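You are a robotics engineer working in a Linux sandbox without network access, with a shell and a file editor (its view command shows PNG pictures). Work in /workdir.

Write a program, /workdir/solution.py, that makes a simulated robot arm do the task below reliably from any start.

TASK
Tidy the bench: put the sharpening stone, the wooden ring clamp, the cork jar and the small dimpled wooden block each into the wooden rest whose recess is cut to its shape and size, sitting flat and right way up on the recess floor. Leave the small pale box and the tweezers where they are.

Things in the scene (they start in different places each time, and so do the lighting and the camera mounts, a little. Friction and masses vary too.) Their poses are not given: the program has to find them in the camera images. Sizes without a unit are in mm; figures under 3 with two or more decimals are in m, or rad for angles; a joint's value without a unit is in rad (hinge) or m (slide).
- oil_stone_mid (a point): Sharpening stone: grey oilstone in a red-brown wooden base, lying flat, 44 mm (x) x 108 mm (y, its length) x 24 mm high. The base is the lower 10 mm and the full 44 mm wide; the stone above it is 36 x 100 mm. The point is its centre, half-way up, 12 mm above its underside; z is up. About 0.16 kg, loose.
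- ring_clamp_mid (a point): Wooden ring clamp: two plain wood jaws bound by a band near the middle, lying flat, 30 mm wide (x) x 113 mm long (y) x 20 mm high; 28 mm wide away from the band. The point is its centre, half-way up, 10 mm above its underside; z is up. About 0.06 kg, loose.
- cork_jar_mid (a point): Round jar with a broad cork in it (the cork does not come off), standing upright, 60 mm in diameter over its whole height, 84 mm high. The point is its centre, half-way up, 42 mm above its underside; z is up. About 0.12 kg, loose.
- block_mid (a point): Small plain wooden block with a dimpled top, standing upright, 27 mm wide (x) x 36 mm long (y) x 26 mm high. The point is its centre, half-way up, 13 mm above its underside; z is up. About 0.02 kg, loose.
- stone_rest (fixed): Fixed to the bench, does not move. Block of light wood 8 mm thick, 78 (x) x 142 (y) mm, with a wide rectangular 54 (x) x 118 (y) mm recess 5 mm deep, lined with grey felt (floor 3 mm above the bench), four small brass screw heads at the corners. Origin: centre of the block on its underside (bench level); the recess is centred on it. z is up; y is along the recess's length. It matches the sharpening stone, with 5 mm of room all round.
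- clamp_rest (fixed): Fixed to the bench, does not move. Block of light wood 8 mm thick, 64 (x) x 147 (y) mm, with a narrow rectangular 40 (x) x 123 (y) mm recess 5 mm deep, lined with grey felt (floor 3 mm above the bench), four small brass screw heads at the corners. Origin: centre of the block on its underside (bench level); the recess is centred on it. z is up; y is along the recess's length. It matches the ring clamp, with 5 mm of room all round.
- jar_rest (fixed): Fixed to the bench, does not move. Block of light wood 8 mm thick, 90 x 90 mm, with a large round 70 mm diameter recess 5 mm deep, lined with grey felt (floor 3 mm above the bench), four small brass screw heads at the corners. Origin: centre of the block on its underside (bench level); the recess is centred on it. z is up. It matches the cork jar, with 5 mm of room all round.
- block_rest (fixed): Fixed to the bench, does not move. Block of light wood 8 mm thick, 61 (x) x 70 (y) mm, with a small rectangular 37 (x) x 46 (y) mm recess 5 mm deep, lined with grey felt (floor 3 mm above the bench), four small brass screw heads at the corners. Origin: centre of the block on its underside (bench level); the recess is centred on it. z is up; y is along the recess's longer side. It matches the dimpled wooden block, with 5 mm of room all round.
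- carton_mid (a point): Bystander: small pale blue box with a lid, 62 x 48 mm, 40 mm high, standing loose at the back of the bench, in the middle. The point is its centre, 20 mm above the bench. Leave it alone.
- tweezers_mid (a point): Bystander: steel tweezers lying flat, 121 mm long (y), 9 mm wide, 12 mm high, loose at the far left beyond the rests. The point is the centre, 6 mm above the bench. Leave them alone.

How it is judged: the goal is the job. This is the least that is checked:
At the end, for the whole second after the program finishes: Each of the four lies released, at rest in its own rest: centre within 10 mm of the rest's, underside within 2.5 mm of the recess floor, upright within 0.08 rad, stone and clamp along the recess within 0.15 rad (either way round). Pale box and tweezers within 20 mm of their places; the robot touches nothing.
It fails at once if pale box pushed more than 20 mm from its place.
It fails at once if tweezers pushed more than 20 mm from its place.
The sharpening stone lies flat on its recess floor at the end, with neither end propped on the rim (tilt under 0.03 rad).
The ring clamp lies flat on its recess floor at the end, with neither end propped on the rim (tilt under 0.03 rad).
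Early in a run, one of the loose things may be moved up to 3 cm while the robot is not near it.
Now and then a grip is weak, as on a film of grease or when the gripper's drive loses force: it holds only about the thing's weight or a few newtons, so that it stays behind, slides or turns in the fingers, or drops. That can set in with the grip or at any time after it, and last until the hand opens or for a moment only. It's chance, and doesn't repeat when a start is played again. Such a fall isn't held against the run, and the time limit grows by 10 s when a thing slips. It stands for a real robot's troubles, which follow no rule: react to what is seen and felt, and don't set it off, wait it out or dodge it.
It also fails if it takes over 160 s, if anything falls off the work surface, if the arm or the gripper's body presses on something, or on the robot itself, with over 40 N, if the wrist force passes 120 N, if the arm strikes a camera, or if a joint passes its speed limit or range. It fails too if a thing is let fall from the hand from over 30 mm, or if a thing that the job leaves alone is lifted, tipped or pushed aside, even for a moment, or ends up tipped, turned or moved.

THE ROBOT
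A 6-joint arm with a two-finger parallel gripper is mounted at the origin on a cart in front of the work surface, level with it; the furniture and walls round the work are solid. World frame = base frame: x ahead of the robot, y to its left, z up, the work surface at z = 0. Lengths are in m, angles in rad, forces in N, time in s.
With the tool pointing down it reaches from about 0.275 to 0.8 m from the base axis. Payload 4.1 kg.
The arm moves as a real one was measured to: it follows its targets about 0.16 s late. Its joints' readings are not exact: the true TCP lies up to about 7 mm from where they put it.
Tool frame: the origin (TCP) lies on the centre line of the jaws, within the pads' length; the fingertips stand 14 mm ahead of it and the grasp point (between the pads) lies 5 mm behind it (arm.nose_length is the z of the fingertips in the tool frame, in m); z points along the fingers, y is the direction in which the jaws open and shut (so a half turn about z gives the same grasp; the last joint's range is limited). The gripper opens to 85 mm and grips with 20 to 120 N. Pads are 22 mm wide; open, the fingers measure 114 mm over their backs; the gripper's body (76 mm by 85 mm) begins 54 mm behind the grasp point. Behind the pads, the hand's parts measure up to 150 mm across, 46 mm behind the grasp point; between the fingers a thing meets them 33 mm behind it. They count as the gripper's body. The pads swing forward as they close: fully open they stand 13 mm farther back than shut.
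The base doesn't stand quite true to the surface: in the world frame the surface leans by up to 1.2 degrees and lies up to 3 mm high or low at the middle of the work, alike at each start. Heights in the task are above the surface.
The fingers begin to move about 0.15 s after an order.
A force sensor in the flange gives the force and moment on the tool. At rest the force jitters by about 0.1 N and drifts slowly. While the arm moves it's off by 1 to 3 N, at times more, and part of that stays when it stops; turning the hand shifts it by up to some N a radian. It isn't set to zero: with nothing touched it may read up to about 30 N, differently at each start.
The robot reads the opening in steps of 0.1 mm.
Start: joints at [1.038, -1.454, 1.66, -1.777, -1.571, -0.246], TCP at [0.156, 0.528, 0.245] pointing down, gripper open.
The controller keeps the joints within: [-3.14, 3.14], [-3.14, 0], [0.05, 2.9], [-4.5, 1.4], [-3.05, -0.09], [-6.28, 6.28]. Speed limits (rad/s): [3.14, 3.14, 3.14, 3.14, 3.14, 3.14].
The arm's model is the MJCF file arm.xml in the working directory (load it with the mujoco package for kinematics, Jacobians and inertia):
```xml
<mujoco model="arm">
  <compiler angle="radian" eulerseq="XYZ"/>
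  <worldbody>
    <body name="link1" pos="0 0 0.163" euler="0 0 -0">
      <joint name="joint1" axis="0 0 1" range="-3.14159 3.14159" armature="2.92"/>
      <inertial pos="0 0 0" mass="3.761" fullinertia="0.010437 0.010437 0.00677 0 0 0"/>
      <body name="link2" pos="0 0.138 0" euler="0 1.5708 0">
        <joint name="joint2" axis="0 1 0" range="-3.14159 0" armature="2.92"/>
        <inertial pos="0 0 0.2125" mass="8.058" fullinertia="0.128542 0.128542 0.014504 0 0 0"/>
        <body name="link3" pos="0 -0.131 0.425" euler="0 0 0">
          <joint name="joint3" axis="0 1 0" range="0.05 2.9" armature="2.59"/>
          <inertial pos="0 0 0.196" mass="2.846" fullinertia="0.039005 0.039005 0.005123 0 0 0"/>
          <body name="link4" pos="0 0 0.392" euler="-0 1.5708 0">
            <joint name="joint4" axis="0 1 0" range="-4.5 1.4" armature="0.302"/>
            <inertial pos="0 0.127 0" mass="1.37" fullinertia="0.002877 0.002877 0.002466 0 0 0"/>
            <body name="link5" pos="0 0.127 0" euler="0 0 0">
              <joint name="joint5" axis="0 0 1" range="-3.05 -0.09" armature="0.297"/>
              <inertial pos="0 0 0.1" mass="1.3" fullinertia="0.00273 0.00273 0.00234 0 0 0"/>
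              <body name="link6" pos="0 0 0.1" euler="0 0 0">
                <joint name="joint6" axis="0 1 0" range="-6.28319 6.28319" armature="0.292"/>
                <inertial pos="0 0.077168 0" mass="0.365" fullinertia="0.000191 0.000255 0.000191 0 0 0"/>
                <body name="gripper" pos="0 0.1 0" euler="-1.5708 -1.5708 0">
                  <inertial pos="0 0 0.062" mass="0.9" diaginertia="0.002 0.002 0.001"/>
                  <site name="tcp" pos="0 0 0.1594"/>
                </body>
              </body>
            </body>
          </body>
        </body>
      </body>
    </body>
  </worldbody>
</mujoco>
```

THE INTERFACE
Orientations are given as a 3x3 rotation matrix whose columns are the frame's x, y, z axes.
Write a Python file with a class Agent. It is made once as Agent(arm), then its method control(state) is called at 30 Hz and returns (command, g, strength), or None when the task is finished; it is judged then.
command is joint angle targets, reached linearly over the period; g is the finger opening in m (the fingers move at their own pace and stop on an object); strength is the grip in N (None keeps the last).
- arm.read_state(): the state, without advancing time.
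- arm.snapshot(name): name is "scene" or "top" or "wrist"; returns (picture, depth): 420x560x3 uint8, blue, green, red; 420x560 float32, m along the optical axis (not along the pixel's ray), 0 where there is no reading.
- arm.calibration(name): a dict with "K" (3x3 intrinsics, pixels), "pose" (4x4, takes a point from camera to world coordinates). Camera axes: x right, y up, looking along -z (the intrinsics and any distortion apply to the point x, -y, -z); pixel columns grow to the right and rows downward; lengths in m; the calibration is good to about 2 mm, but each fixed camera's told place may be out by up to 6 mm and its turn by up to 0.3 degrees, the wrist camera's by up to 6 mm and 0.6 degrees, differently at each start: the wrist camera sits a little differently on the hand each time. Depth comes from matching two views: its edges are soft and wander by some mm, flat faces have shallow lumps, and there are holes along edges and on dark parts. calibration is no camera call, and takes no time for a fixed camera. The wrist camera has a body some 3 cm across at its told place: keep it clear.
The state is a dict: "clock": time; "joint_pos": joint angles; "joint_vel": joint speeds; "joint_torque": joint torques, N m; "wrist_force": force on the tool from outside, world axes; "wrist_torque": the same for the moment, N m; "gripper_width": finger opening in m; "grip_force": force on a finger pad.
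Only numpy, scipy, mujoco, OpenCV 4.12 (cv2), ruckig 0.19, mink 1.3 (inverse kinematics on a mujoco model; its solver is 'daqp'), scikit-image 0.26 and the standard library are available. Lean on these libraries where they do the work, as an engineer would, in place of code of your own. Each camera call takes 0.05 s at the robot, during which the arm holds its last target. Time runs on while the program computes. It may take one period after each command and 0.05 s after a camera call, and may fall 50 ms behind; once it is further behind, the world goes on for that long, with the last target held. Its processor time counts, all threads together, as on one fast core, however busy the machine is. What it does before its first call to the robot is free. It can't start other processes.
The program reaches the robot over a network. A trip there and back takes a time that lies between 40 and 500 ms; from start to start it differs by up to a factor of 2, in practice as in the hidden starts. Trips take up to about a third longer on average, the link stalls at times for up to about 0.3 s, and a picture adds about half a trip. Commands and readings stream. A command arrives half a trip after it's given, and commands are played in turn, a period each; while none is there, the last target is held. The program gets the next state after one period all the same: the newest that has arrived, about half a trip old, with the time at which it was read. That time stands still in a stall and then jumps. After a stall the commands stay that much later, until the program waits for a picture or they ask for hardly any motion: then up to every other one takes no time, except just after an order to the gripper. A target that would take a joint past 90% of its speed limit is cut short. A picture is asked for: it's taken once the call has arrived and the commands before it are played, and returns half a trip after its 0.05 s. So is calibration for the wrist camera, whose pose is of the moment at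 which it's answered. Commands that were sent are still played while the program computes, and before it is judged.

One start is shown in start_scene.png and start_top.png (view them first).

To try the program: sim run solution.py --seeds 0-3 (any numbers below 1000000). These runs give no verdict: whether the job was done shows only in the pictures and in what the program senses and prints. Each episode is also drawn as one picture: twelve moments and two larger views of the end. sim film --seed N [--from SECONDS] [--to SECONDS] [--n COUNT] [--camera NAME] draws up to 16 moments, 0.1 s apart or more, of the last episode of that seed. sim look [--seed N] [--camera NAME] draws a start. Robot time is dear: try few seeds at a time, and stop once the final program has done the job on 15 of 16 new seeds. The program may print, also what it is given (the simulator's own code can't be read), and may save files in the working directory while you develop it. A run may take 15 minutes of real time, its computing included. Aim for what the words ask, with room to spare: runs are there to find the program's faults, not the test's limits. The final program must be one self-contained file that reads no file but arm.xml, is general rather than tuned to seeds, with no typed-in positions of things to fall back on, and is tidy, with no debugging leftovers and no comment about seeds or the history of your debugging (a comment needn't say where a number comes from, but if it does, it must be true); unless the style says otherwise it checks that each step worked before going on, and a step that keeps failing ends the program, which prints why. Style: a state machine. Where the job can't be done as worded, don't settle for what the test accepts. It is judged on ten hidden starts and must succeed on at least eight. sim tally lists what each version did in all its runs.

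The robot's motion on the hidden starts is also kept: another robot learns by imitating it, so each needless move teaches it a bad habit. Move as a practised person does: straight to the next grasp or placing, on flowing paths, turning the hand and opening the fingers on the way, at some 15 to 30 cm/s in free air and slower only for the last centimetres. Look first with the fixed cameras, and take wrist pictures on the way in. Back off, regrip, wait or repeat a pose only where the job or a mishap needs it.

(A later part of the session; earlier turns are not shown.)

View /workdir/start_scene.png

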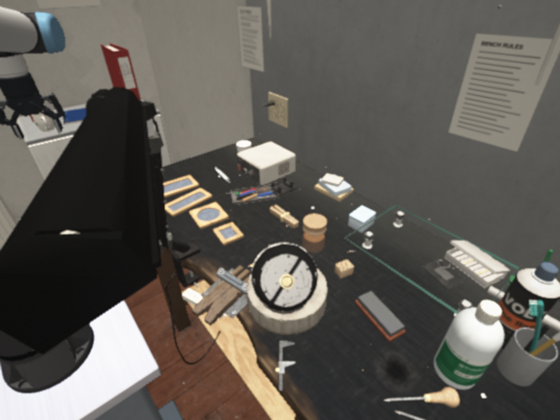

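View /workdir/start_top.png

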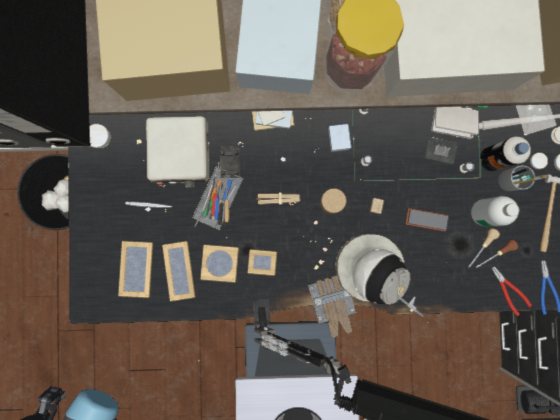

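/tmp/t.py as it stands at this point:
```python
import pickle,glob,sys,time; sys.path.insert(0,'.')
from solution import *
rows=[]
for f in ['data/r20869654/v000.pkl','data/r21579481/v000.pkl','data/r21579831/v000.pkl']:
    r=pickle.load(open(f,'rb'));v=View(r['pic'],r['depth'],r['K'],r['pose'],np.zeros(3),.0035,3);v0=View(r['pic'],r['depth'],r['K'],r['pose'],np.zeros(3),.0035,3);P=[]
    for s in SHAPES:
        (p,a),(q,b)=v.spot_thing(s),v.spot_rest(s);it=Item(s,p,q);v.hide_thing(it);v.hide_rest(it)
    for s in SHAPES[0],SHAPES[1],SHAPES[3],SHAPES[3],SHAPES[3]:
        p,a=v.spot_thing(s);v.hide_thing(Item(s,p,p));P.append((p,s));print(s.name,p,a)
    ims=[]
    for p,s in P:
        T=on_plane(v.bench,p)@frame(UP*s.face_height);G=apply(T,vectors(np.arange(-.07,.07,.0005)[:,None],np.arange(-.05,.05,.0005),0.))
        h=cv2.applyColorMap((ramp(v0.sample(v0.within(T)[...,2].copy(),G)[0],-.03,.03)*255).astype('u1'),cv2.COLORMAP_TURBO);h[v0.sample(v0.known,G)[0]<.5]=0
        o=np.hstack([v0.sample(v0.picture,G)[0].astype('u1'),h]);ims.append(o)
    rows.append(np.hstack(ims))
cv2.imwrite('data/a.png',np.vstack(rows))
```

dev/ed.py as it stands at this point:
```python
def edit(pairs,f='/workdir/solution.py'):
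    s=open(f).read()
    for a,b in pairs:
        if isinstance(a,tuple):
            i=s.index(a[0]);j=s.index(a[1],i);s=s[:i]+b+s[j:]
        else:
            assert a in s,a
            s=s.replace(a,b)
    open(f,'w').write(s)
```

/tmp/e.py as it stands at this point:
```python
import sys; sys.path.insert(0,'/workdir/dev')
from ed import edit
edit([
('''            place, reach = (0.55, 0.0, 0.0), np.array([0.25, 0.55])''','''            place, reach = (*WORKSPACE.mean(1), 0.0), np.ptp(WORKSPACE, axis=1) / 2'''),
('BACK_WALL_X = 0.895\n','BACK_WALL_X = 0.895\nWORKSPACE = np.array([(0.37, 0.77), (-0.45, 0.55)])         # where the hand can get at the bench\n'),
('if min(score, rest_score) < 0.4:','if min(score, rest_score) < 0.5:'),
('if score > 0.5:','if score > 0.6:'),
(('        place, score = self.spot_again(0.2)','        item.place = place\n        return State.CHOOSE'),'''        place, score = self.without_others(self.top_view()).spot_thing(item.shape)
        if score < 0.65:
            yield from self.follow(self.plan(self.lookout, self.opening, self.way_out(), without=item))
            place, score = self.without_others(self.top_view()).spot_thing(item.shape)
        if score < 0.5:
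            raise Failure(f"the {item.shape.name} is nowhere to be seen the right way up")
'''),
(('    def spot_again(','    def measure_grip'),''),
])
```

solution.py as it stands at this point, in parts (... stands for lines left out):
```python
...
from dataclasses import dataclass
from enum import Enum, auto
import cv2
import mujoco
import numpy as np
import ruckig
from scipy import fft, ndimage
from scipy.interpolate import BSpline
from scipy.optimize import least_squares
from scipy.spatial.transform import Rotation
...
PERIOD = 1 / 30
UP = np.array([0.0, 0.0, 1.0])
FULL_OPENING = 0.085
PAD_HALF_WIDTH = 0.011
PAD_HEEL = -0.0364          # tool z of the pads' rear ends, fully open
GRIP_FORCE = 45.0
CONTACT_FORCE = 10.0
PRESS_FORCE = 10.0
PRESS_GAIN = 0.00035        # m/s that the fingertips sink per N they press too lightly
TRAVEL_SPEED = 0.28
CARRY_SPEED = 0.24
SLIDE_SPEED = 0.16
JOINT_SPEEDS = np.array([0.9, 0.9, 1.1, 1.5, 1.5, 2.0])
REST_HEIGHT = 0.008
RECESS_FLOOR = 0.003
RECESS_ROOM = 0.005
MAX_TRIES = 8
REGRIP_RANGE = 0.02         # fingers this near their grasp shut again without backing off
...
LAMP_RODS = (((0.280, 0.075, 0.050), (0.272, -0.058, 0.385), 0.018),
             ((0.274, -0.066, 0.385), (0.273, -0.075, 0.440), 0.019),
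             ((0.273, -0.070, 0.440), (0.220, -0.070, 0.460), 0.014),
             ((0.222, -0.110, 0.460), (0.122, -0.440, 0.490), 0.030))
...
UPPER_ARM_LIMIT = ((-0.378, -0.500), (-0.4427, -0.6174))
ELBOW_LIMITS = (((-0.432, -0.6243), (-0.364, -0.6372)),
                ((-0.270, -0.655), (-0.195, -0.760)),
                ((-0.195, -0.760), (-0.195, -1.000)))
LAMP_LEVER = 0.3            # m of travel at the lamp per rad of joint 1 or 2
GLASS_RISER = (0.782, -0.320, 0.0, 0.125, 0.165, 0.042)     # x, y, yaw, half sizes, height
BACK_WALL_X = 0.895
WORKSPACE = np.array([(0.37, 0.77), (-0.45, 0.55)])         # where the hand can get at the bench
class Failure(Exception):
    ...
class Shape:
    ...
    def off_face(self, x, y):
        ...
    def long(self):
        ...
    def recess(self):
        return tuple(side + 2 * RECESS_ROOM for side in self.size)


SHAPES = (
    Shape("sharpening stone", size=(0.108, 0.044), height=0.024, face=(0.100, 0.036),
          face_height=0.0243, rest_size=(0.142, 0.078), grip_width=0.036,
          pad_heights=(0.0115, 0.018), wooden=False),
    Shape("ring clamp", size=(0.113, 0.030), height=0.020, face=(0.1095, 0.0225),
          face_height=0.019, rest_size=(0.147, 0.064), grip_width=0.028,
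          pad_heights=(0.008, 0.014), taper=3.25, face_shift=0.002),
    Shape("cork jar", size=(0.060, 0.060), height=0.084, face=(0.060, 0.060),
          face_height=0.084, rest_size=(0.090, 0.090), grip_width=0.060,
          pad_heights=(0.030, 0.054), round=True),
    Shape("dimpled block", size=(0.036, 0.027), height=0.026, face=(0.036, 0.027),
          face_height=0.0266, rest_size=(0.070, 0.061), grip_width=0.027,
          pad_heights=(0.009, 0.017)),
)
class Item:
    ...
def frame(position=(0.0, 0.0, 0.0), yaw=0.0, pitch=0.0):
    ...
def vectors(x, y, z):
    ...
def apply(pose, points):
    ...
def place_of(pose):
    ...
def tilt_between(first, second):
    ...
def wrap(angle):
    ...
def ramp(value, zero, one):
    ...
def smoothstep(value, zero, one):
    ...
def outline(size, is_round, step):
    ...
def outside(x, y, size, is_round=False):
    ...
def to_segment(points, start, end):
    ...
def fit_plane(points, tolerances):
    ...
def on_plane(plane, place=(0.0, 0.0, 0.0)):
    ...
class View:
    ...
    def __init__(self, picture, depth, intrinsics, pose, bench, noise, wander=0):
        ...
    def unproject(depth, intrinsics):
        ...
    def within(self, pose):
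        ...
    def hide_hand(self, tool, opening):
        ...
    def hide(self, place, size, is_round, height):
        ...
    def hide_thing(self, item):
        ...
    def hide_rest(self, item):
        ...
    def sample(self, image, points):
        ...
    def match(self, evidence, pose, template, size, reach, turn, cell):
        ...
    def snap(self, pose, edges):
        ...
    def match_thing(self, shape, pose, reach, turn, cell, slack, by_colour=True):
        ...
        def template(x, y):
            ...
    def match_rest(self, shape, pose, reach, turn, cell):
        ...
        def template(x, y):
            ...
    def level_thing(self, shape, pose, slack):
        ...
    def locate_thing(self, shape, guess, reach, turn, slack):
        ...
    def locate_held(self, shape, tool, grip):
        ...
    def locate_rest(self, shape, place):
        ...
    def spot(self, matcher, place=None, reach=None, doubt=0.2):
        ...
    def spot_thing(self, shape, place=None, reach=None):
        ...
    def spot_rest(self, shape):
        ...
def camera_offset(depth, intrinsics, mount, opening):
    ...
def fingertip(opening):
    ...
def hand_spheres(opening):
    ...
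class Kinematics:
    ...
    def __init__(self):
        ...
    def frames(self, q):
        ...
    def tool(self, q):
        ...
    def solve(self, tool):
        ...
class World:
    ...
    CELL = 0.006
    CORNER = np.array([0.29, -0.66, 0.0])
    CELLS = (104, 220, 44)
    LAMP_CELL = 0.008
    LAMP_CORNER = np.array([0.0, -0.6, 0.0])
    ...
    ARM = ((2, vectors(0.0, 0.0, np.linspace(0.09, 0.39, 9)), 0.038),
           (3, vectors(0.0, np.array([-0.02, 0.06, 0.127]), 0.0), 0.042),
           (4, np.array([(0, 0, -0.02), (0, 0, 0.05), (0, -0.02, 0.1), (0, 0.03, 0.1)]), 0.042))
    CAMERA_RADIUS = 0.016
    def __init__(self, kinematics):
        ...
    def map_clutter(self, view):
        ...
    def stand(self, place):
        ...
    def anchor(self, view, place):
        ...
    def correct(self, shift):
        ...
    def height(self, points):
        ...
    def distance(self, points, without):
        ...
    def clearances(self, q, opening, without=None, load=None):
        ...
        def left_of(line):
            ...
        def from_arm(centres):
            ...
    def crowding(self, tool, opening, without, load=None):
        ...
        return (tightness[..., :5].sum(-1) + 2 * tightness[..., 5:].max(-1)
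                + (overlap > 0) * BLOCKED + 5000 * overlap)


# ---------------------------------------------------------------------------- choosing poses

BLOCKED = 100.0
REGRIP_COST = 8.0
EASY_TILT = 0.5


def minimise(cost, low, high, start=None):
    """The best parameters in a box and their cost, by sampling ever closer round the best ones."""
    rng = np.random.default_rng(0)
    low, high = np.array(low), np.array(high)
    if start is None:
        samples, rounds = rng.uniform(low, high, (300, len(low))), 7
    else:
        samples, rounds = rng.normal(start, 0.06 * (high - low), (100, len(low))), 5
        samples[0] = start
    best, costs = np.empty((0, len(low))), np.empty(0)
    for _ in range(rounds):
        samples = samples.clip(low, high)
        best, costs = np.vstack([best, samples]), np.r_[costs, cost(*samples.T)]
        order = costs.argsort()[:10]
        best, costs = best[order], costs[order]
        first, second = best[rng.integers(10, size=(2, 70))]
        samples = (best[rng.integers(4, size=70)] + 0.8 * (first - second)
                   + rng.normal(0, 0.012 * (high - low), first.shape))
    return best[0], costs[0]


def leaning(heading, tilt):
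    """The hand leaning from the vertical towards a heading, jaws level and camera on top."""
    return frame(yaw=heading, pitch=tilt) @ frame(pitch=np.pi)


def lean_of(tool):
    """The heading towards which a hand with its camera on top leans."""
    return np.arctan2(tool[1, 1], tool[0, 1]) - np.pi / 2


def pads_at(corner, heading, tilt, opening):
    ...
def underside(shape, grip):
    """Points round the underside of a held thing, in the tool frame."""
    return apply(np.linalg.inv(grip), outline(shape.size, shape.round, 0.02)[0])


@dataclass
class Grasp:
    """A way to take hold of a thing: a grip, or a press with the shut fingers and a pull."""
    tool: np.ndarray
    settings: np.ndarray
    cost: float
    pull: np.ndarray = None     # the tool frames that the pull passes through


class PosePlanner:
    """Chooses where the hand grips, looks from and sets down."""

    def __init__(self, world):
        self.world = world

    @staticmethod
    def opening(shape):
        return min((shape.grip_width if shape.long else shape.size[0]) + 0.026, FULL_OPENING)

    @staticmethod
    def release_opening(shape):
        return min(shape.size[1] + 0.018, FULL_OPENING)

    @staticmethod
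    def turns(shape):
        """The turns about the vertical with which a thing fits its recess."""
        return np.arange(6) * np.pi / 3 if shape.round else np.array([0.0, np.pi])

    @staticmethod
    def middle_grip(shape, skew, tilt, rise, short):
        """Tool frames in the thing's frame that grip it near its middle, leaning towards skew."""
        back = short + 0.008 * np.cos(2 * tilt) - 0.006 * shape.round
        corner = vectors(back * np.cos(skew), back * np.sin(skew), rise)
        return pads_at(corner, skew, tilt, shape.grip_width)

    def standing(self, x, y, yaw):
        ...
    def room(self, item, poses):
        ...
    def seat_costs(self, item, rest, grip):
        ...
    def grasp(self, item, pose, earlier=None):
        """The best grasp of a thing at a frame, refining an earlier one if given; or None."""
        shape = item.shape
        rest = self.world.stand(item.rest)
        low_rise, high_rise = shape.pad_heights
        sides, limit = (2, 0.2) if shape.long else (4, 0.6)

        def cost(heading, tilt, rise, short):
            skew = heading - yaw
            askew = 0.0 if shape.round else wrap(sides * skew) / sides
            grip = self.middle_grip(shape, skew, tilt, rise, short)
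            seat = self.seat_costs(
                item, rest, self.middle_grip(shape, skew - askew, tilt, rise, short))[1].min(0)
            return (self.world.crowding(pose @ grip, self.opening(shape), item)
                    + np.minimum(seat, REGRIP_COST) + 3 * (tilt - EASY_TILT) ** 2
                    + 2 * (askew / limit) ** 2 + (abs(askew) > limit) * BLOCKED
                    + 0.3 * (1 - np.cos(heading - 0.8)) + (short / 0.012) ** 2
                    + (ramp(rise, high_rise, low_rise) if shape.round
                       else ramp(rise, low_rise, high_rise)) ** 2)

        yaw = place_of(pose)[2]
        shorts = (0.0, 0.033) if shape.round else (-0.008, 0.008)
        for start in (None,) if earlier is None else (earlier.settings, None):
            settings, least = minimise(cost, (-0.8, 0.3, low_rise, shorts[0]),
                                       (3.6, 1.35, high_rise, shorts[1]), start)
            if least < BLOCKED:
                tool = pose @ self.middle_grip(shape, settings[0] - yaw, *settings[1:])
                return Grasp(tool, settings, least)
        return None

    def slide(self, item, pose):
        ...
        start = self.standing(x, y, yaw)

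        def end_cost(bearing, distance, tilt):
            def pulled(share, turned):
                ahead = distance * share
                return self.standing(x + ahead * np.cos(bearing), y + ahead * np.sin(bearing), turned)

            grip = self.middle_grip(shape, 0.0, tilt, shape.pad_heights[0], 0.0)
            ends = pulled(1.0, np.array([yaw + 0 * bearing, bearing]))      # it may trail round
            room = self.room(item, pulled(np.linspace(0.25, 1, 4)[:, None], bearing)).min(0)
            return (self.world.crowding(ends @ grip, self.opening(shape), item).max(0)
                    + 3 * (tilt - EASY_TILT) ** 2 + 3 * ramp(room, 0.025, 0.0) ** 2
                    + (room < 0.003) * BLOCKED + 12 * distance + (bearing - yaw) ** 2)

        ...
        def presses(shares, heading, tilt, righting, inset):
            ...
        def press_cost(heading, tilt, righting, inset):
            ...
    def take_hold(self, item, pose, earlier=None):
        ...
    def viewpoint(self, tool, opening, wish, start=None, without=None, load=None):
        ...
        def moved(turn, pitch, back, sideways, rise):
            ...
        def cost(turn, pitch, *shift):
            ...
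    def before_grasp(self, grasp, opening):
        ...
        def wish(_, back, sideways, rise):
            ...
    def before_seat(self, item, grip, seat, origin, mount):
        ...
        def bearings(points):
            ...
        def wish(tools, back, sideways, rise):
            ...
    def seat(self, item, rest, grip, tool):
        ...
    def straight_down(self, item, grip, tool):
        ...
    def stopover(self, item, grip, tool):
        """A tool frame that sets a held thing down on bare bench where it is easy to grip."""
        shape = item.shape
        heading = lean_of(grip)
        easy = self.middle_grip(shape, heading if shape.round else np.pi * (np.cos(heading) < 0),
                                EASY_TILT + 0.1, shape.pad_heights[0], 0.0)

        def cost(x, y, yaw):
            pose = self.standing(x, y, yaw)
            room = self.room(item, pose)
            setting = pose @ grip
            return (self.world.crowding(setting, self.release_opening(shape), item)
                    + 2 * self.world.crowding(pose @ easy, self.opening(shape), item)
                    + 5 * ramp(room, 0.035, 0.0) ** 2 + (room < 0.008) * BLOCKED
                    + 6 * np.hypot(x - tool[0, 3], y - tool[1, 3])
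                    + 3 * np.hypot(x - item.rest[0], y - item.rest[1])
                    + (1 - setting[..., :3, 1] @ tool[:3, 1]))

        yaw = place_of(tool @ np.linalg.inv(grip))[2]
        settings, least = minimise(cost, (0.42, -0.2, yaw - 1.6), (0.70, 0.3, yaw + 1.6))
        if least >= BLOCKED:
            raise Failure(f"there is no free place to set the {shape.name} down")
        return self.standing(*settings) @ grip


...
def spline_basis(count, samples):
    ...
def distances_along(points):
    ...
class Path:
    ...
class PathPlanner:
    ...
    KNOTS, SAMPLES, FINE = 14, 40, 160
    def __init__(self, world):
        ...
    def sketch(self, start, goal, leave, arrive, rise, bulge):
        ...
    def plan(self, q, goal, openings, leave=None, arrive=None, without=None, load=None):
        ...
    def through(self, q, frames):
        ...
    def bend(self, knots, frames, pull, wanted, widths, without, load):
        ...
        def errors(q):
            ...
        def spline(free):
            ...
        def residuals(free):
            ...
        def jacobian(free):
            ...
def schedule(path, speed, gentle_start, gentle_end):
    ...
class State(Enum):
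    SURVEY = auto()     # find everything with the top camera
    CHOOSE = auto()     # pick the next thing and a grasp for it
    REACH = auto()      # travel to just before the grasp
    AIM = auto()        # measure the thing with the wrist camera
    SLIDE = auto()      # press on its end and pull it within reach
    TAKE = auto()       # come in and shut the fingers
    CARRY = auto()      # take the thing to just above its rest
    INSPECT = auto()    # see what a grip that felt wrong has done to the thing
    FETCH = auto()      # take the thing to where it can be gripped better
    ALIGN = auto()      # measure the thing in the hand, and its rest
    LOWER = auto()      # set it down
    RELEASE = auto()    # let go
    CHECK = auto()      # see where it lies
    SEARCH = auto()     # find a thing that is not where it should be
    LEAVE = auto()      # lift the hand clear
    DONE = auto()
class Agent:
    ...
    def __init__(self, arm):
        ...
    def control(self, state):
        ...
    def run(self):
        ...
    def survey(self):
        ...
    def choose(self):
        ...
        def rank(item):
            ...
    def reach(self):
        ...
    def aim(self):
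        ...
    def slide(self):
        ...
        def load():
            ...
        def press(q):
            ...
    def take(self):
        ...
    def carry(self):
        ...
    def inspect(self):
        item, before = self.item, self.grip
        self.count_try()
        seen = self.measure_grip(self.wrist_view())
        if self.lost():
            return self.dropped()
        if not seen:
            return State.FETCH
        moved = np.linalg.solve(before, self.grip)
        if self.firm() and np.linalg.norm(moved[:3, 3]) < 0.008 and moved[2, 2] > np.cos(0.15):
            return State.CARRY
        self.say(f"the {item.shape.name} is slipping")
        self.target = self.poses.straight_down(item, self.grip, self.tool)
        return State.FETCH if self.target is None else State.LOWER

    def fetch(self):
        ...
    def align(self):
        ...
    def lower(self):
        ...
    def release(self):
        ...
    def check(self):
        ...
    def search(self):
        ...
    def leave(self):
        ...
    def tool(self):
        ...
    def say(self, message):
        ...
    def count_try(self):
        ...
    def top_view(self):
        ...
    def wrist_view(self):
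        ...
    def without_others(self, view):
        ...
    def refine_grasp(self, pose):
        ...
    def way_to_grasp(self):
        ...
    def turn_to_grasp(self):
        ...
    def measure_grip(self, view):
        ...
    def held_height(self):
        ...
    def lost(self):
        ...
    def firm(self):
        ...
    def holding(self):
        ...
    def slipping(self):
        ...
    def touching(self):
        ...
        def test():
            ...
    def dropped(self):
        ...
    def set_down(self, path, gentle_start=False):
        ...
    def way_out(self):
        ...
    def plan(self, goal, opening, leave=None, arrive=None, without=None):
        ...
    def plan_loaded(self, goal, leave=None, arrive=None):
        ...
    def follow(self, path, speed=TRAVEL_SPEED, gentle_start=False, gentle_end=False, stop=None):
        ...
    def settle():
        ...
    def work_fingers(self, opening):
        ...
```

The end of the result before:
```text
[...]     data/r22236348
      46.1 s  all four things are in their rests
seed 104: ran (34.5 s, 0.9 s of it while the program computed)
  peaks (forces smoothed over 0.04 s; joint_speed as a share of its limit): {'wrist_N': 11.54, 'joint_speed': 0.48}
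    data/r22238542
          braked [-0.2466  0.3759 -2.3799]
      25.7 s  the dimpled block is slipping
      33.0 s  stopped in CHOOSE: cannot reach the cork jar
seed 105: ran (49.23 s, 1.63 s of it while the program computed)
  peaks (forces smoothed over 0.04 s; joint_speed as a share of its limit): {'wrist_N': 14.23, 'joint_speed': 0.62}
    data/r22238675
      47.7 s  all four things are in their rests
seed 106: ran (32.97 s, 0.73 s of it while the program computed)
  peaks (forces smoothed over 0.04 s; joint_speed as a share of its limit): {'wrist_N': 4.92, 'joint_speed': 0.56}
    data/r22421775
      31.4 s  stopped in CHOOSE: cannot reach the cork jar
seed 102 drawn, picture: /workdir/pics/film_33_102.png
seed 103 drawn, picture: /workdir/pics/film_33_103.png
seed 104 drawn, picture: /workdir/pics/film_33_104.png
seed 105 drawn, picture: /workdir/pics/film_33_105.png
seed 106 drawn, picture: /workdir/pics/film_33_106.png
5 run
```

```bash
cd /workdir && export OMP_NUM_THREADS=1; sed -n '/^seed 104: /,/^seed 105: /p;/^seed 106: /,$p' data/run_102-106.txt | cut -c1-130; cat > /tmp/t.py <<'E'
import pickle,glob,sys,time; sys.path.insert(0,'.')
from solution import *
for D in sys.argv[1:]:
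  for f in sorted(glob.glob(D+'/v*.pkl')):
    r=pickle.load(open(f,'rb'))
    if r['cam']=='top': v=View(r['pic'],r['depth'],r['K'],r['pose'],np.zeros(3),.0035,3);print(f,r['clock'],v.spot_thing(SHAPES[2],(.54,-.36,0),.06),r['pose'][:2,3],r['bench'])
E
python /tmp/t.py data/r22238542 data/r22421775
```

```text
seed 104: ran (34.5 s, 0.9 s of it while the program computed)
  peaks (forces smoothed over 0.04 s; joint_speed as a share of its limit): {'wrist_N': 11.54, 'joint_speed': 0.48}
  printed:
    data/r22238542
       0.0 reach ring  -> [0.6302 0.059  0.0939] az 89 tilt 28 w 0.0854
          aim ring  d [6.9 7.4 0.2] yaw -0.018 tilt 0.008 [ 0.6374  0.0311 -1.5891]
       4.3 take ring  -> [0.6375 0.0325 0.0287] az 89 tilt 31 w 0.0540 cost 0.8 [1.5495 0.5339 0.0105 0.0001]
       6.0 carry ring  -> [0.4744 0.3794 0.0591] az -1 tilt 28 w 0.0264
          align rest d [10.33 -3.45 -0.05] z 0.0024
          align ring  d [-1.3  0.1  0.5] yaw -0.000 tilt 0.013 [ 0.4755  0.3791 -3.1373]
       8.8 set_down ring  -> [0.458  0.4143 0.0338] az -4 tilt 30 w 0.0262
          check ring  d [ 0.2 -0.1  3.3] yaw 0.000 tilt 0.010 [0.4582 0.4146 3.0941]
      10.7 s  the ring clamp is in its rest
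      10.7 reach sharp -> [ 0.6404 -0.0762  0.0935] az 81 tilt 40 w 0.0480
          aim sharp d [-3.7  3.  -0.2] yaw -0.037 tilt 0.001 [ 0.6321 -0.1097  1.3905]
      13.8 take sharp -> [ 0.6324 -0.1081  0.0296] az 79 tilt 40 w 0.0620 cost 0.4 [1.3748 0.7035 0.0128 0.0003]
      15.5 carry sharp -> [0.4811 0.1511 0.06  ] az -8 tilt 39 w 0.0344
          align rest d [-2.02 -0.37 -0.03] z 0.0006
          align sharp d [ 0.9 -0.1  0.4] yaw 0.000 tilt 0.006 [ 0.4813  0.1508 -0.1328]
      18.0 set_down sharp -> [0.4418 0.1941 0.034 ] az -8 tilt 40 w 0.0344
          check sharp d [-0.  -0.   2.8] yaw -0.000 tilt 0.001 [ 0.4411  0.1943 -0.1335]
      20.0 s  the sharpening stone is in its rest
      20.0 reach dimpl -> [ 0.6419 -0.2119  0.0906] az 9 tilt 41 w 0.0620
          aim dimpl d [-2.8 -5.3 -0.1] yaw -0.056 tilt 0.024 [ 0.6097 -0.2186 -0.2126]
      23.1 take dimpl -> [ 0.6085 -0.2187  0.0312] az 6 tilt 44 w 0.0620 cost 2.6 [ 0.1134  0.7689  0.0143 -0.0031]
      24.9 carry dimpl -> [0.4668 0.1067 0.0614] az 89 tilt 40 w 0.0268
          braked [-0.2466  0.3759 -2.3799]
          inspect dimpl d [1.5 0.8 1. ] yaw -0.000 tilt 0.005 [ 0.6108 -0.2177  0.1169]
      25.7 s  the dimpled block is slipping
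      25.7 set_down dimpl -> [ 0.6083 -0.2187  0.0333] az 7 tilt 44 w 0.0260
          check dimpl d [-0.3  0.2 -0.1] yaw 0.000 tilt 0.014 [ 0.6106 -0.2182  0.1176]
      27.2 take dimpl -> [ 0.6081 -0.2186  0.0304] az 9 tilt 45 w 0.0450 cost 2.0 [ 0.1607  0.7853  0.014  -0.0045]
      28.4 carry dimpl -> [0.4787 0.1087 0.061 ] az 89 tilt 42 w 0.0245
          align rest d [-1.79 -0.28 -0.02] z 0.0001
          align dimpl d [ 0.5 -0.6  0.8] yaw 0.000 tilt 0.009 [0.4799 0.1129 1.5439]
      31.1 set_down dimpl -> [0.4582 0.0795 0.0348] az 90 tilt 44 w 0.0245
          check dimpl d [-0.3 -0.   2.8] yaw -0.056 tilt 0.012 [0.4585 0.0826 1.4995]
      33.0 s  the dimpled block is in its rest
      33.0 s  stopped in CHOOSE: cannot reach the cork jar
seed 105: ran (49.23 s, 1.63 s of it while the program computed)
seed 106: ran (32.97 s, 0.73 s of it while the program computed)
  peaks (forces smoothed over 0.04 s; joint_speed as a share of its limit): {'wrist_N': 4.92, 'joint_speed': 0.56}
  printed:
    data/r22421775
       0.0 reach sharp -> [0.6278 0.0554 0.0962] az 82 tilt 26 w 0.0854
          aim sharp d [-3.  -3.7 -0.3] yaw -0.037 tilt 0.001 [0.6282 0.0315 1.3906]
       5.0 take sharp -> [0.6284 0.0326 0.0297] az 80 tilt 28 w 0.0620 cost 0.2 [1.395  0.4831 0.0128 0.0003]
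       6.8 carry sharp -> [0.4896 0.1656 0.058 ] az 1 tilt 27 w 0.0345
          align rest d [ 1.89  0.65 -0.03] z 0.0004
          align sharp d [ 1.6 -0.4  0.7] yaw 0.000 tilt 0.017 [0.4906 0.165  0.0333]
       9.0 set_down sharp -> [0.4644 0.1878 0.0331] az -3 tilt 28 w 0.0345
          check sharp d [ 0.  -0.   2.7] yaw 0.000 tilt 0.001 [ 0.4649  0.1877 -0.0344]
      11.0 s  the sharpening stone is in its rest
      11.0 reach ring  -> [ 0.6334 -0.0824  0.0937] az 67 tilt 37 w 0.0620
          aim ring  d [ 0.5 -1.3  0.1] yaw -3.104 tilt 0.012 [ 0.6233 -0.1094 -1.926 ]
      13.6 take ring  -> [ 0.624  -0.1075  0.0286] az 70 tilt 38 w 0.0540 cost 0.8 [1.2165 0.6568 0.0106 0.0003]
      15.4 carry ring  -> [0.4977 0.3718 0.0615] az -6 tilt 36 w 0.0256
          align rest d [ 0.05 -0.14 -0.01] z 0.0021
          align ring  d [-1.3  0.2  0. ] yaw -0.000 tilt 0.013 [0.4979 0.3714 3.0497]
      18.9 set_down ring  -> [0.4674 0.4075 0.0343] az -7 tilt 37 w 0.0253
          check ring  d [ 0.1 -0.   3.2] yaw 0.000 tilt 0.007 [0.467  0.4076 3.0293]
      21.0 s  the ring clamp is in its rest
      21.0 reach dimpl -> [ 0.6328 -0.2004  0.0917] az 7 tilt 44 w 0.0480
          aim dimpl d [-1.  -3.9 -0.2] yaw -0.000 tilt 0.008 [ 0.6004 -0.2082 -0.1573]
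      24.7 take dimpl -> [ 0.6015 -0.2081  0.0294] az 6 tilt 46 w 0.0620 cost 1.7 [ 0.1061  0.8012  0.0125 -0.0008]
      26.5 carry dimpl -> [0.4791 0.1012 0.0586] az 80 tilt 43 w 0.0275
          align rest d [-2.39 -1.04  0.02] z 0.0001
          align dimpl d [-1.3  0.2  0.4] yaw -0.256 tilt 0.009 [0.4794 0.1002 1.1265]
      29.4 set_down dimpl -> [0.4636 0.079  0.0337] az 99 tilt 46 w 0.0275
          check dimpl d [0.4 0.7 2.7] yaw 0.056 tilt 0.015 [0.4638 0.0769 1.5118]
      31.4 s  the dimpled block is in its rest
      31.4 s  stopped in CHOOSE: cannot reach the cork jar
seed 102 drawn, picture: /workdir/pics/film_33_102.png
seed 103 drawn, picture: /workdir/pics/film_33_103.png
seed 104 drawn, picture: /workdir/pics/film_33_104.png
seed 105 drawn, picture: /workdir/pics/film_33_105.png
seed 106 drawn, picture: /workdir/pics/film_33_106.png
5 run
data/r22238542/v000.pkl 0.0 (array([ 5.27000006e-01, -3.62000037e-01,  6.20272493e-06]), 0.7909591197967529) [ 0.49730193 -0.00282693] [0. 0. 0.]
data/r22238542/v003.pkl 9.8167 (array([ 5.30000000e-01, -3.88999435e-01,  1.32581584e-06]), 0.7347730398178101) [ 0.50762766 -0.00628045] [-9.36503384e-04  6.62357142e-03  3.92257085e-05]
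data/r22238542/v007.pkl 19.1083 (array([ 5.28000012e-01, -3.88999568e-01,  8.77264168e-06]), 0.7398029565811157) [ 0.50560514 -0.00665454] [-0.0009365   0.00662357 -0.00031315]
data/r22238542/v011.pkl 26.4333 (array([ 5.28000009e-01, -3.88999423e-01,  8.23805116e-06]), 0.7450356483459473) [ 0.50560514 -0.00665454] [-0.0009365   0.00662357  0.00140908]
data/r22238542/v014.pkl 32.1167 (array([ 5.25000008e-01, -3.87999527e-01,  6.40090050e-06]), 0.7445023059844971) [ 0.50381357 -0.00693803] [-9.36503384e-04  6.62357142e-03  5.99594312e-06]
data/r22421775/v000.pkl 0.0 (array([ 5.51999868e-01, -3.71000140e-01, -2.74531739e-05]), 0.6640639305114746) [ 0.48826884 -0.00498149] [0. 0. 0.]
data/r22421775/v003.pkl 9.975 (array([ 5.59999635e-01, -3.94000084e-01, -3.82216366e-05]), 0.6575384140014648) [ 0.49016249 -0.00433112] [ 0.00468314  0.00586233 -0.00284054]
data/r22421775/v007.pkl 19.9083 (array([ 5.59999748e-01, -3.93999983e-01, -3.05482488e-05]), 0.6519746780395508) [ 0.49021245 -0.00447599] [ 0.00468314  0.00586233 -0.00244689]
data/r22421775/v011.pkl 30.3917 (array([ 5.56999793e-01, -3.95999898e-01, -2.79839630e-05]), 0.6543747782707214) [ 0.48782615 -0.00551926] [ 0.00468314  0.00586233 -0.00253165]
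```

```bash
cd /workdir && export OMP_NUM_THREADS=1 OPENBLAS_NUM_THREADS=1; cat > dev/roll.py <<'E'
import pickle,glob,sys; sys.path.insert(0,'.')
from solution import *
from scipy.optimize import differential_evolution as de
np.set_printoptions(suppress=True,precision=1,linewidth=200)
d=pickle.load(open(sorted(glob.glob('data/cap_*.pkl'))[1],'rb'))
class Arm:
    def snapshot(s,n): return d[n][0]
    def calibration(s,n): return d[n][1]
a=Agent(Arm());a.reading=d['st'];a.survey();W=a.world;print(W.camera*1e3,a.mount[:3,2]*100)
for it in W.items: it.place=it.rest.copy();it.seated=True
it=W.items[2]
for x,y in ((.525,-.388),(.557,-.396),(.52,-.40),(.535,-.365)):
  P=W.stand((x,y,0));print(x,y)
  for roll in (0,10,20,30,-10,-20,-30,180,165,195):
    def T(h,t,z,back): return P@frame(vectors(back*np.cos(h),back*np.sin(h),z))@leaning(h,t)@frame((0,0,-.012),np.radians(roll))
    def c(p):
        g=W.clearances(W.kinematics.solve(T(*p)),.085,it)[0];g[:,5:]-=.003
        return p[3]+30*np.maximum(-g,0).sum(-1)
    r=de(c,[(.2,1.6),(.9,1.7),(.03,.075),(-.03,.08)],vectorized=True,updating='deferred',polish=False,seed=0,popsize=20,maxiter=80,tol=1e-4)
    q=W.kinematics.solve(T(*r.x));g=W.clearances(q,.085,it)[0]
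    print('  roll',roll,'tip short of centre %.1f'%(r.fun*1e3),np.degrees(r.x[:2]),'z %.0f'%(r.x[2]*1e3),g[:5]*1e3,'%.1f'%(g[5:].min()*1e3),g[5:].argmin(),q)
E
python dev/roll.py
```

```text
[  68.2    4.2 -128. ] [ 27.   -0.1 -96.3]
0.525 -0.388
  roll 0 tip short of centre 32.5 [43.2 68.3] z 30 [ 0.   0.  -0.  42.4 39.5] 4.9 40 [-0.4 -0.6  1.2 -1.4 -2.6  2.4]
  roll 10 tip short of centre 30.1 [41.3 72.5] z 74 [ 0.   0.   0.  41.  37.3] 36.3 39 [-0.4 -0.6  1.1 -1.2 -2.6  2.7]
  roll 20 tip short of centre 17.9 [44.3 77.3] z 75 [ 0.   0.   0.  35.9 28.5] 29.8 40 [-0.4 -0.6  1.1 -1.1 -2.7  2.9]
  roll 30 tip short of centre -1.9 [53.8 87.1] z 75 [ 0.   0.1  1.  25.9  6.3] 3.3 15 [-0.4 -0.6  1.3 -0.9 -2.9 -2.9]
  roll -10 tip short of centre 22.5 [45.2 72.1] z 33 [ 0.   0.   0.  38.3 32.6] 3.0 40 [-0.4 -0.6  1.2 -1.4 -2.7  2.2]
  roll -20 tip short of centre 7.6 [49.  79.8] z 49 [-0.   0.   0.1 31.1 19.3] 3.0 42 [-0.4 -0.6  1.3 -1.2 -2.8  2.2]
  roll -30 tip short of centre -0.9 [53.  86.2] z 71 [ 0.   0.   0.2 26.4  7.9] 3.2 15 [-0.4 -0.6  1.3 -1.  -2.9  2.3]
  roll 180 tip short of centre 1.5 [51.2 85.1] z 75 [  0.    0.  117.6  27.8  11.6] 3.1 16 [-0.4 -0.6  1.2 -1.  -2.9 -0.4]
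  roll 165 tip short of centre 0.9 [51.6 85.4] z 75 [  0.    0.1 115.7  27.5  10.7] 3.1 16 [-0.4 -0.6  1.2 -1.  -2.9 -0.6]
  roll 195 tip short of centre 36.3 [40.1 70.3] z 75 [  0.    0.  130.6  43.4  41.1] 3.0 16 [-0.4 -0.6  1.1 -1.2 -2.6 -0.4]
0.557 -0.396
  roll 0 tip short of centre 15.8 [48.6 69. ] z 35 [ 0.1  0.   0.  38.3 32.7] 3.1 35 [-0.4 -0.6  1.2 -1.6 -2.7  2.2]
  roll 10 tip short of centre 25.3 [47.  65.1] z 30 [ 0.   0.   0.  42.5 39.7] 4.2 39 [-0.4 -0.6  1.2 -1.6 -2.6  2.4]
  roll 20 tip short of centre 21.8 [44.5 69.5] z 75 [ 0.   0.1  0.  40.6 36.6] 40.1 36 [-0.4 -0.6  1.1 -1.3 -2.6  2.7]
  roll 30 tip short of centre 11.2 [46.9 73.7] z 75 [ 0.   0.   0.  36.  28.7] 32.3 39 [-0.4 -0.6  1.1 -1.3 -2.7  2.9]
  roll -10 tip short of centre -6.2 [54.5 81.6] z 58 [ 0.   0.1  0.  27.1  9.8] 3.0 41 [-0.4 -0.6  1.3 -1.4 -2.9  2.3]
  roll -20 tip short of centre -11.0 [57.7 86.6] z 74 [ 0.   0.   3.3 24.2  0.3] 3.8 15 [-0.4 -0.6  1.3 -1.2 -3.   2.3]
  roll -30 tip short of centre -11.2 [57.8 86.7] z 74 [ 0.   0.  14.6 24.   0. ] 4.0 15 [-0.4 -0.6  1.3 -1.1 -3.   2.1]
  roll 180 tip short of centre 22.6 [44.3 69.2] z 75 [  0.    0.  127.6  41.   37.2] 3.0 16 [-0.4 -0.6  1.1 -1.3 -2.6 -0.8]
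  roll 165 tip short of centre 21.5 [44.5 69.6] z 75 [  0.    0.  122.9  40.5  36.4] 3.0 16 [-0.4 -0.6  1.1 -1.3 -2.6 -1. ]
  roll 195 tip short of centre 19.5 [45.  70.4] z 75 [  0.    0.  128.   39.7  35. ] 3.0 16 [-0.4 -0.6  1.1 -1.3 -2.7 -0.5]
0.52 -0.4
  roll 0 tip short of centre 45.4 [44.  68.1] z 30 [ 0.   0.   0.  42.  38.9] 4.9 40 [-0.4 -0.6  1.2 -1.4 -2.6  2.4]
  roll 10 tip short of centre 45.5 [41.6 71.3] z 75 [ 0.   0.   0.  41.5 38.1] 43.2 35 [-0.4 -0.6  1.1 -1.2 -2.6  2.7]
  roll 20 tip short of centre 34.4 [44.  75.6] z 75 [-0.   0.   0.  37.1 30.5] 32.2 40 [-0.4 -0.6  1.1 -1.2 -2.7  2.9]
  roll 30 tip short of centre 11.8 [54.2 87.1] z 75 [ 0.   0.7  0.  25.7  5.7] 3.2 15 [-0.4 -0.6  1.2 -0.9 -2.9 -2.9]
  roll -10 tip short of centre 33.9 [46.2 72.6] z 35 [ 0.   0.   0.  37.2 30.8] 3.1 40 [-0.4 -0.6  1.2 -1.4 -2.7  2.2]
  roll -20 tip short of centre 18.9 [50.1 80.7] z 52 [ 0.   0.   0.3 30.  16.9] 3.0 42 [-0.4 -0.6  1.3 -1.2 -2.8  2.2]
  roll -30 tip short of centre 11.3 [53.9 86.8] z 74 [-0.   0.   0.1 25.9  6.2] 3.5 15 [-0.4 -0.6  1.3 -1.  -2.9  2.3]
  roll 180 tip short of centre 14.3 [51.8 85.1] z 75 [  0.    0.  117.2  27.5  10.8] 3.1 16 [-0.4 -0.6  1.2 -1.  -2.9 -0.4]
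  roll 165 tip short of centre 13.6 [52.3 85.6] z 75 [  0.    0.2 115.1  27.    9.6] 3.0 16 [-0.4 -0.6  1.2 -1.  -2.9 -0.6]
  roll 195 tip short of centre 48.2 [41.1 70.3] z 75 [  0.    0.  130.1  42.6  39.9] 3.1 16 [-0.4 -0.6  1.1 -1.2 -2.6 -0.4]
0.535 -0.365
  roll 0 tip short of centre 6.8 [41.6 69.3] z 32 [ 0.   0.   0.  42.9 40.3] 6.2 40 [-0.4 -0.6  1.2 -1.4 -2.6  2.4]
  roll 10 tip short of centre -0.6 [41.1 75.2] z 75 [ 0.   0.   0.  39.6 34.9] 34.1 40 [-0.4 -0.6  1.1 -1.1 -2.7  2.8]
  roll 20 tip short of centre -13.9 [45.4 80.6] z 75 [-0.   0.   0.  33.5 24. ] 23.8 41 [-0.4 -0.6  1.2 -1.  -2.8  3. ]
  roll 30 tip short of centre -26.7 [52.9 87.1] z 75 [ 0.   0.   3.9 26.4  7.8] 3.2 15 [-0.4 -0.6  1.2 -0.9 -2.9 -2.9]
  roll -10 tip short of centre -0.3 [43.4 71.6] z 30 [ 0.   0.   0.  40.  35.5] 3.0 41 [-0.4 -0.6  1.2 -1.4 -2.6  2.3]
  roll -20 tip short of centre -13.4 [46.6 77.9] z 44 [ 0.   0.1  0.  33.8 24.6] 3.1 41 [-0.4 -0.6  1.3 -1.3 -2.8  2.2]
  roll -30 tip short of centre -24.3 [51.1 85.1] z 67 [ 0.   0.1  0.1 27.9 11.7] 3.3 15 [-0.4 -0.6  1.3 -1.  -2.9  2.2]
  roll 180 tip short of centre -22.8 [50.  84.9] z 75 [  0.    0.  118.4  28.7  13.8] 3.1 16 [-0.4 -0.6  1.2 -1.  -2.9 -0.4]
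  roll 165 tip short of centre -23.9 [50.7 85.5] z 75 [  0.    0.  116.7  28.1  12.3] 3.0 16 [-0.4 -0.6  1.2 -1.  -2.9 -0.6]
  roll 195 tip short of centre -25.5 [51.9 86.4] z 75 [  0.    0.  115.   27.1   9.8] 3.1 16 [-0.4 -0.6  1.2 -0.9 -2.9 -0. ]
```

```bash
cd /workdir && cat > /tmp/e.py <<'E'
import sys; sys.path.insert(0,'/workdir/dev')
from ed import edit
edit([
('''    def middle_grip(shape, skew, tilt, rise, short):
        """Tool frames in the thing's frame that grip it near its middle, leaning towards skew."""''',
'''    def middle_grip(shape, skew, tilt, rise, short=0.0, roll=0.0):
        """Tool frames in the thing's frame that grip it near its middle, leaning towards skew.

        Two things stretch the reach: stopping short of the middle, and a roll about the fingers,
        which swings the camera away from the wrist so that the hand can lean further.
        """'''),
('return pads_at(corner, skew, tilt, shape.grip_width)','return pads_at(corner, skew, tilt, shape.grip_width) @ frame(yaw=roll)'),
('def cost(heading, tilt, rise, short):','def cost(heading, tilt, rise, short, roll):'),
('grip = self.middle_grip(shape, skew, tilt, rise, short)\n','grip = self.middle_grip(shape, skew, tilt, rise, short, roll)\n'),
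('+ (short / 0.012) ** 2\n','+ (short / 0.012) ** 2 + 18 * abs(roll)\n'),
(('        shorts = (0.0, 0.033)','            if least < BLOCKED:\n                tool = pose @'),'''        if shape.round:
            low, high = (-0.8, 0.3, low_rise, 0.0, -0.5), (3.6, 1.52, high_rise, 0.03, 0.0)
        else:
            low, high = (-0.8, 0.3, low_rise, -0.008, 0.0), (3.6, 1.35, high_rise, 0.008, 0.0)
        for start in (None,) if earlier is None else (earlier.settings, None):
            settings, least = minimise(cost, low, high, start)
'''),
('shape.pad_heights[0], 0.0)','shape.pad_heights[0])'),
('pad_heights=(0.030, 0.054)','pad_heights=(0.030, 0.058)'),
('''        moved = np.linalg.solve(before, self.grip)
        if self.firm() and np.linalg.norm(moved[:3, 3]) < 0.008 and moved[2, 2] > np.cos(0.15):''',
'''        if self.firm() and (self.grip - before)[2, 3] < item.shape.height / 5:'''),
])
E
python /tmp/e.py; export OMP_NUM_THREADS=1 OPENBLAS_NUM_THREADS=1; cat > dev/map3.py <<'E'
exec(open('dev/map2.py').read().split('for k,azs')[0])
import time
it=a.world.items[2]
for x in (.63,.59,.565,.545,.525,.505):
    row=[]
    for y in (-.09,-.35,-.365,-.38,-.39,-.4):
        it.place=np.array([x,y,0]);it.seated=False
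        g=a.poses.take_hold(it,a.world.stand(it.place))
        row.append('    --'+' '*19 if g is None else '%4.1f h%2.0f t%2.0f z%2.0f s%2.0f r%2.0f'%(g.cost,*np.degrees(g.settings[:2]),*g.settings[2:4]*1e3,-np.degrees(g.settings[4])))
    print('  %.3f'%x,*row,sep=' |')
E
python dev/map3.py
```

```text
  0.630 | 0.2 h50 t37 z52 s 3 r-0 | 2.5 h73 t77 z52 s 1 r 0 | 2.2 h52 t64 z50 s 6 r-0 | 2.3 h73 t73 z53 s 6 r-0 | 2.4 h71 t73 z58 s 3 r-0 | 2.8 h66 t74 z58 s 4 r-0
  0.590 | 0.3 h59 t45 z58 s 1 r-0 | 3.1 h42 t65 z43 s 8 r-0 | 5.7 h43 t65 z51 s14 r 5 | 5.3 h52 t72 z38 s 2 r 0 | 4.6 h66 t78 z46 s 9 r-0 | 5.3 h56 t76 z52 s10 r 2
  0.565 | 0.4 h52 t47 z54 s 3 r-0 | 4.0 h40 t70 z58 s 7 r-0 | 7.2 h41 t67 z55 s20 r 3 |10.3 h49 t75 z57 s15 r14 |11.5 h51 t75 z48 s22 r11 |11.8 h55 t79 z46 s21 r11
  0.545 | 0.6 h48 t50 z56 s 5 r-0 | 5.1 h39 t72 z58 s11 r 0 |11.8 h45 t75 z40 s11 r20 |13.5 h48 t76 z39 s20 r16 |16.2 h47 t76 z56 s28 r20 |    --                   
  0.525 | 0.6 h41 t52 z55 s 4 r-0 |12.7 h40 t74 z30 s16 r16 |15.1 h43 t77 z47 s21 r23 |17.7 h48 t81 z57 s23 r28 |    --                    |    --                   
  0.505 | 0.8 h63 t54 z54 s 4 r-0 |16.5 h40 t77 z42 s20 r27 |20.3 h43 t80 z48 s30 r29 |    --                    |    --                    |    --
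```

```bash
cd /workdir && cat > /tmp/e.py <<'E'
import sys; sys.path.insert(0,'/workdir/dev')
from ed import edit
edit([
(('def minimise(','def leaning('),'''def minimise(cost, low, high, start=None):
    """The best parameters in a box and their cost, by sampling ever closer round the best ones.

    The search goes on longer while the cost is high, as tight poses lie in narrow valleys.
    """
    rng = np.random.default_rng(0)
    low, high = np.array(low), np.array(high)
    if start is None:
        samples, rounds = rng.uniform(low, high, (300, len(low))), 7
    else:
        samples, rounds = rng.normal(start, 0.04 * (high - low), (100, len(low))), 5
        samples[0] = start
    best, costs = np.empty((0, len(low))), np.empty(0)
    for done in range(1, 25):
        samples = samples.clip(low, high)
        best, costs = np.vstack([best, samples]), np.r_[costs, cost(*samples.T)]
        order = costs.argsort()[:16]
        best, costs = best[order], costs[order]
        if done >= rounds and (costs[0] < TIGHT or np.ptp(costs) < 0.01 * costs[0]):
            break
        first, second = best[rng.integers(16, size=(2, 70))]
        samples = (best[rng.integers(6, size=70)] + 0.9 * (first - second)
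                   + rng.normal(0, 0.04 / done * (high - low), first.shape))
    return best[0], costs[0]


'''),
('REGRIP_COST = 8.0','TIGHT = 4.0\nREGRIP_COST = 8.0'),
])
E
python /tmp/e.py; export OMP_NUM_THREADS=1 OPENBLAS_NUM_THREADS=1; time python dev/map3.py
```

```text
  0.630 | 0.2 h58 t41 z50 s 0 r 0 | 2.1 h49 t65 z58 s 0 r 1 | 2.4 h48 t58 z53 s 7 r 0 | 2.2 h73 t73 z58 s 0 r 0 | 2.5 h61 t72 z56 s 1 r-0 | 2.8 h64 t75 z57 s 4 r-0
  0.590 | 0.2 h48 t41 z56 s 1 r-0 | 3.2 h41 t63 z58 s10 r 0 | 4.0 h43 t66 z58 s10 r 0 | 4.9 h48 t68 z51 s10 r-0 | 4.9 h56 t76 z49 s 7 r 0 | 4.3 h66 t78 z52 s 5 r-0
  0.565 | 0.4 h52 t47 z58 s 3 r 0 | 4.0 h40 t70 z55 s 9 r-0 | 7.5 h42 t69 z53 s24 r 0 | 9.2 h44 t68 z50 s26 r 0 | 9.2 h52 t77 z45 s10 r 8 |10.3 h53 t76 z41 s20 r 6
  0.545 | 0.5 h43 t50 z53 s 2 r-0 | 4.9 h39 t73 z57 s 8 r-0 | 9.6 h40 t71 z58 s26 r 3 |13.2 h48 t77 z51 s18 r19 |13.5 h51 t81 z49 s16 r17 |15.9 h52 t79 z40 s25 r15
  0.525 | 0.7 h71 t53 z58 s 1 r 0 | 8.9 h40 t76 z50 s26 r 0 |15.1 h45 t79 z46 s15 r26 |16.8 h49 t82 z53 s18 r28 |18.9 h49 t81 z49 s29 r23 |21.0 h52 t85 z58 s30 r26
  0.505 | 0.8 h75 t56 z58 s 1 r 0 |15.7 h40 t78 z44 s18 r26 |19.2 h45 t81 z37 s19 r29 |22.0 h46 t82 z45 s30 r29 |    --                    |    --                   

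real	0m29.114s
user	0m27.334s
sys	0m1.244s
```

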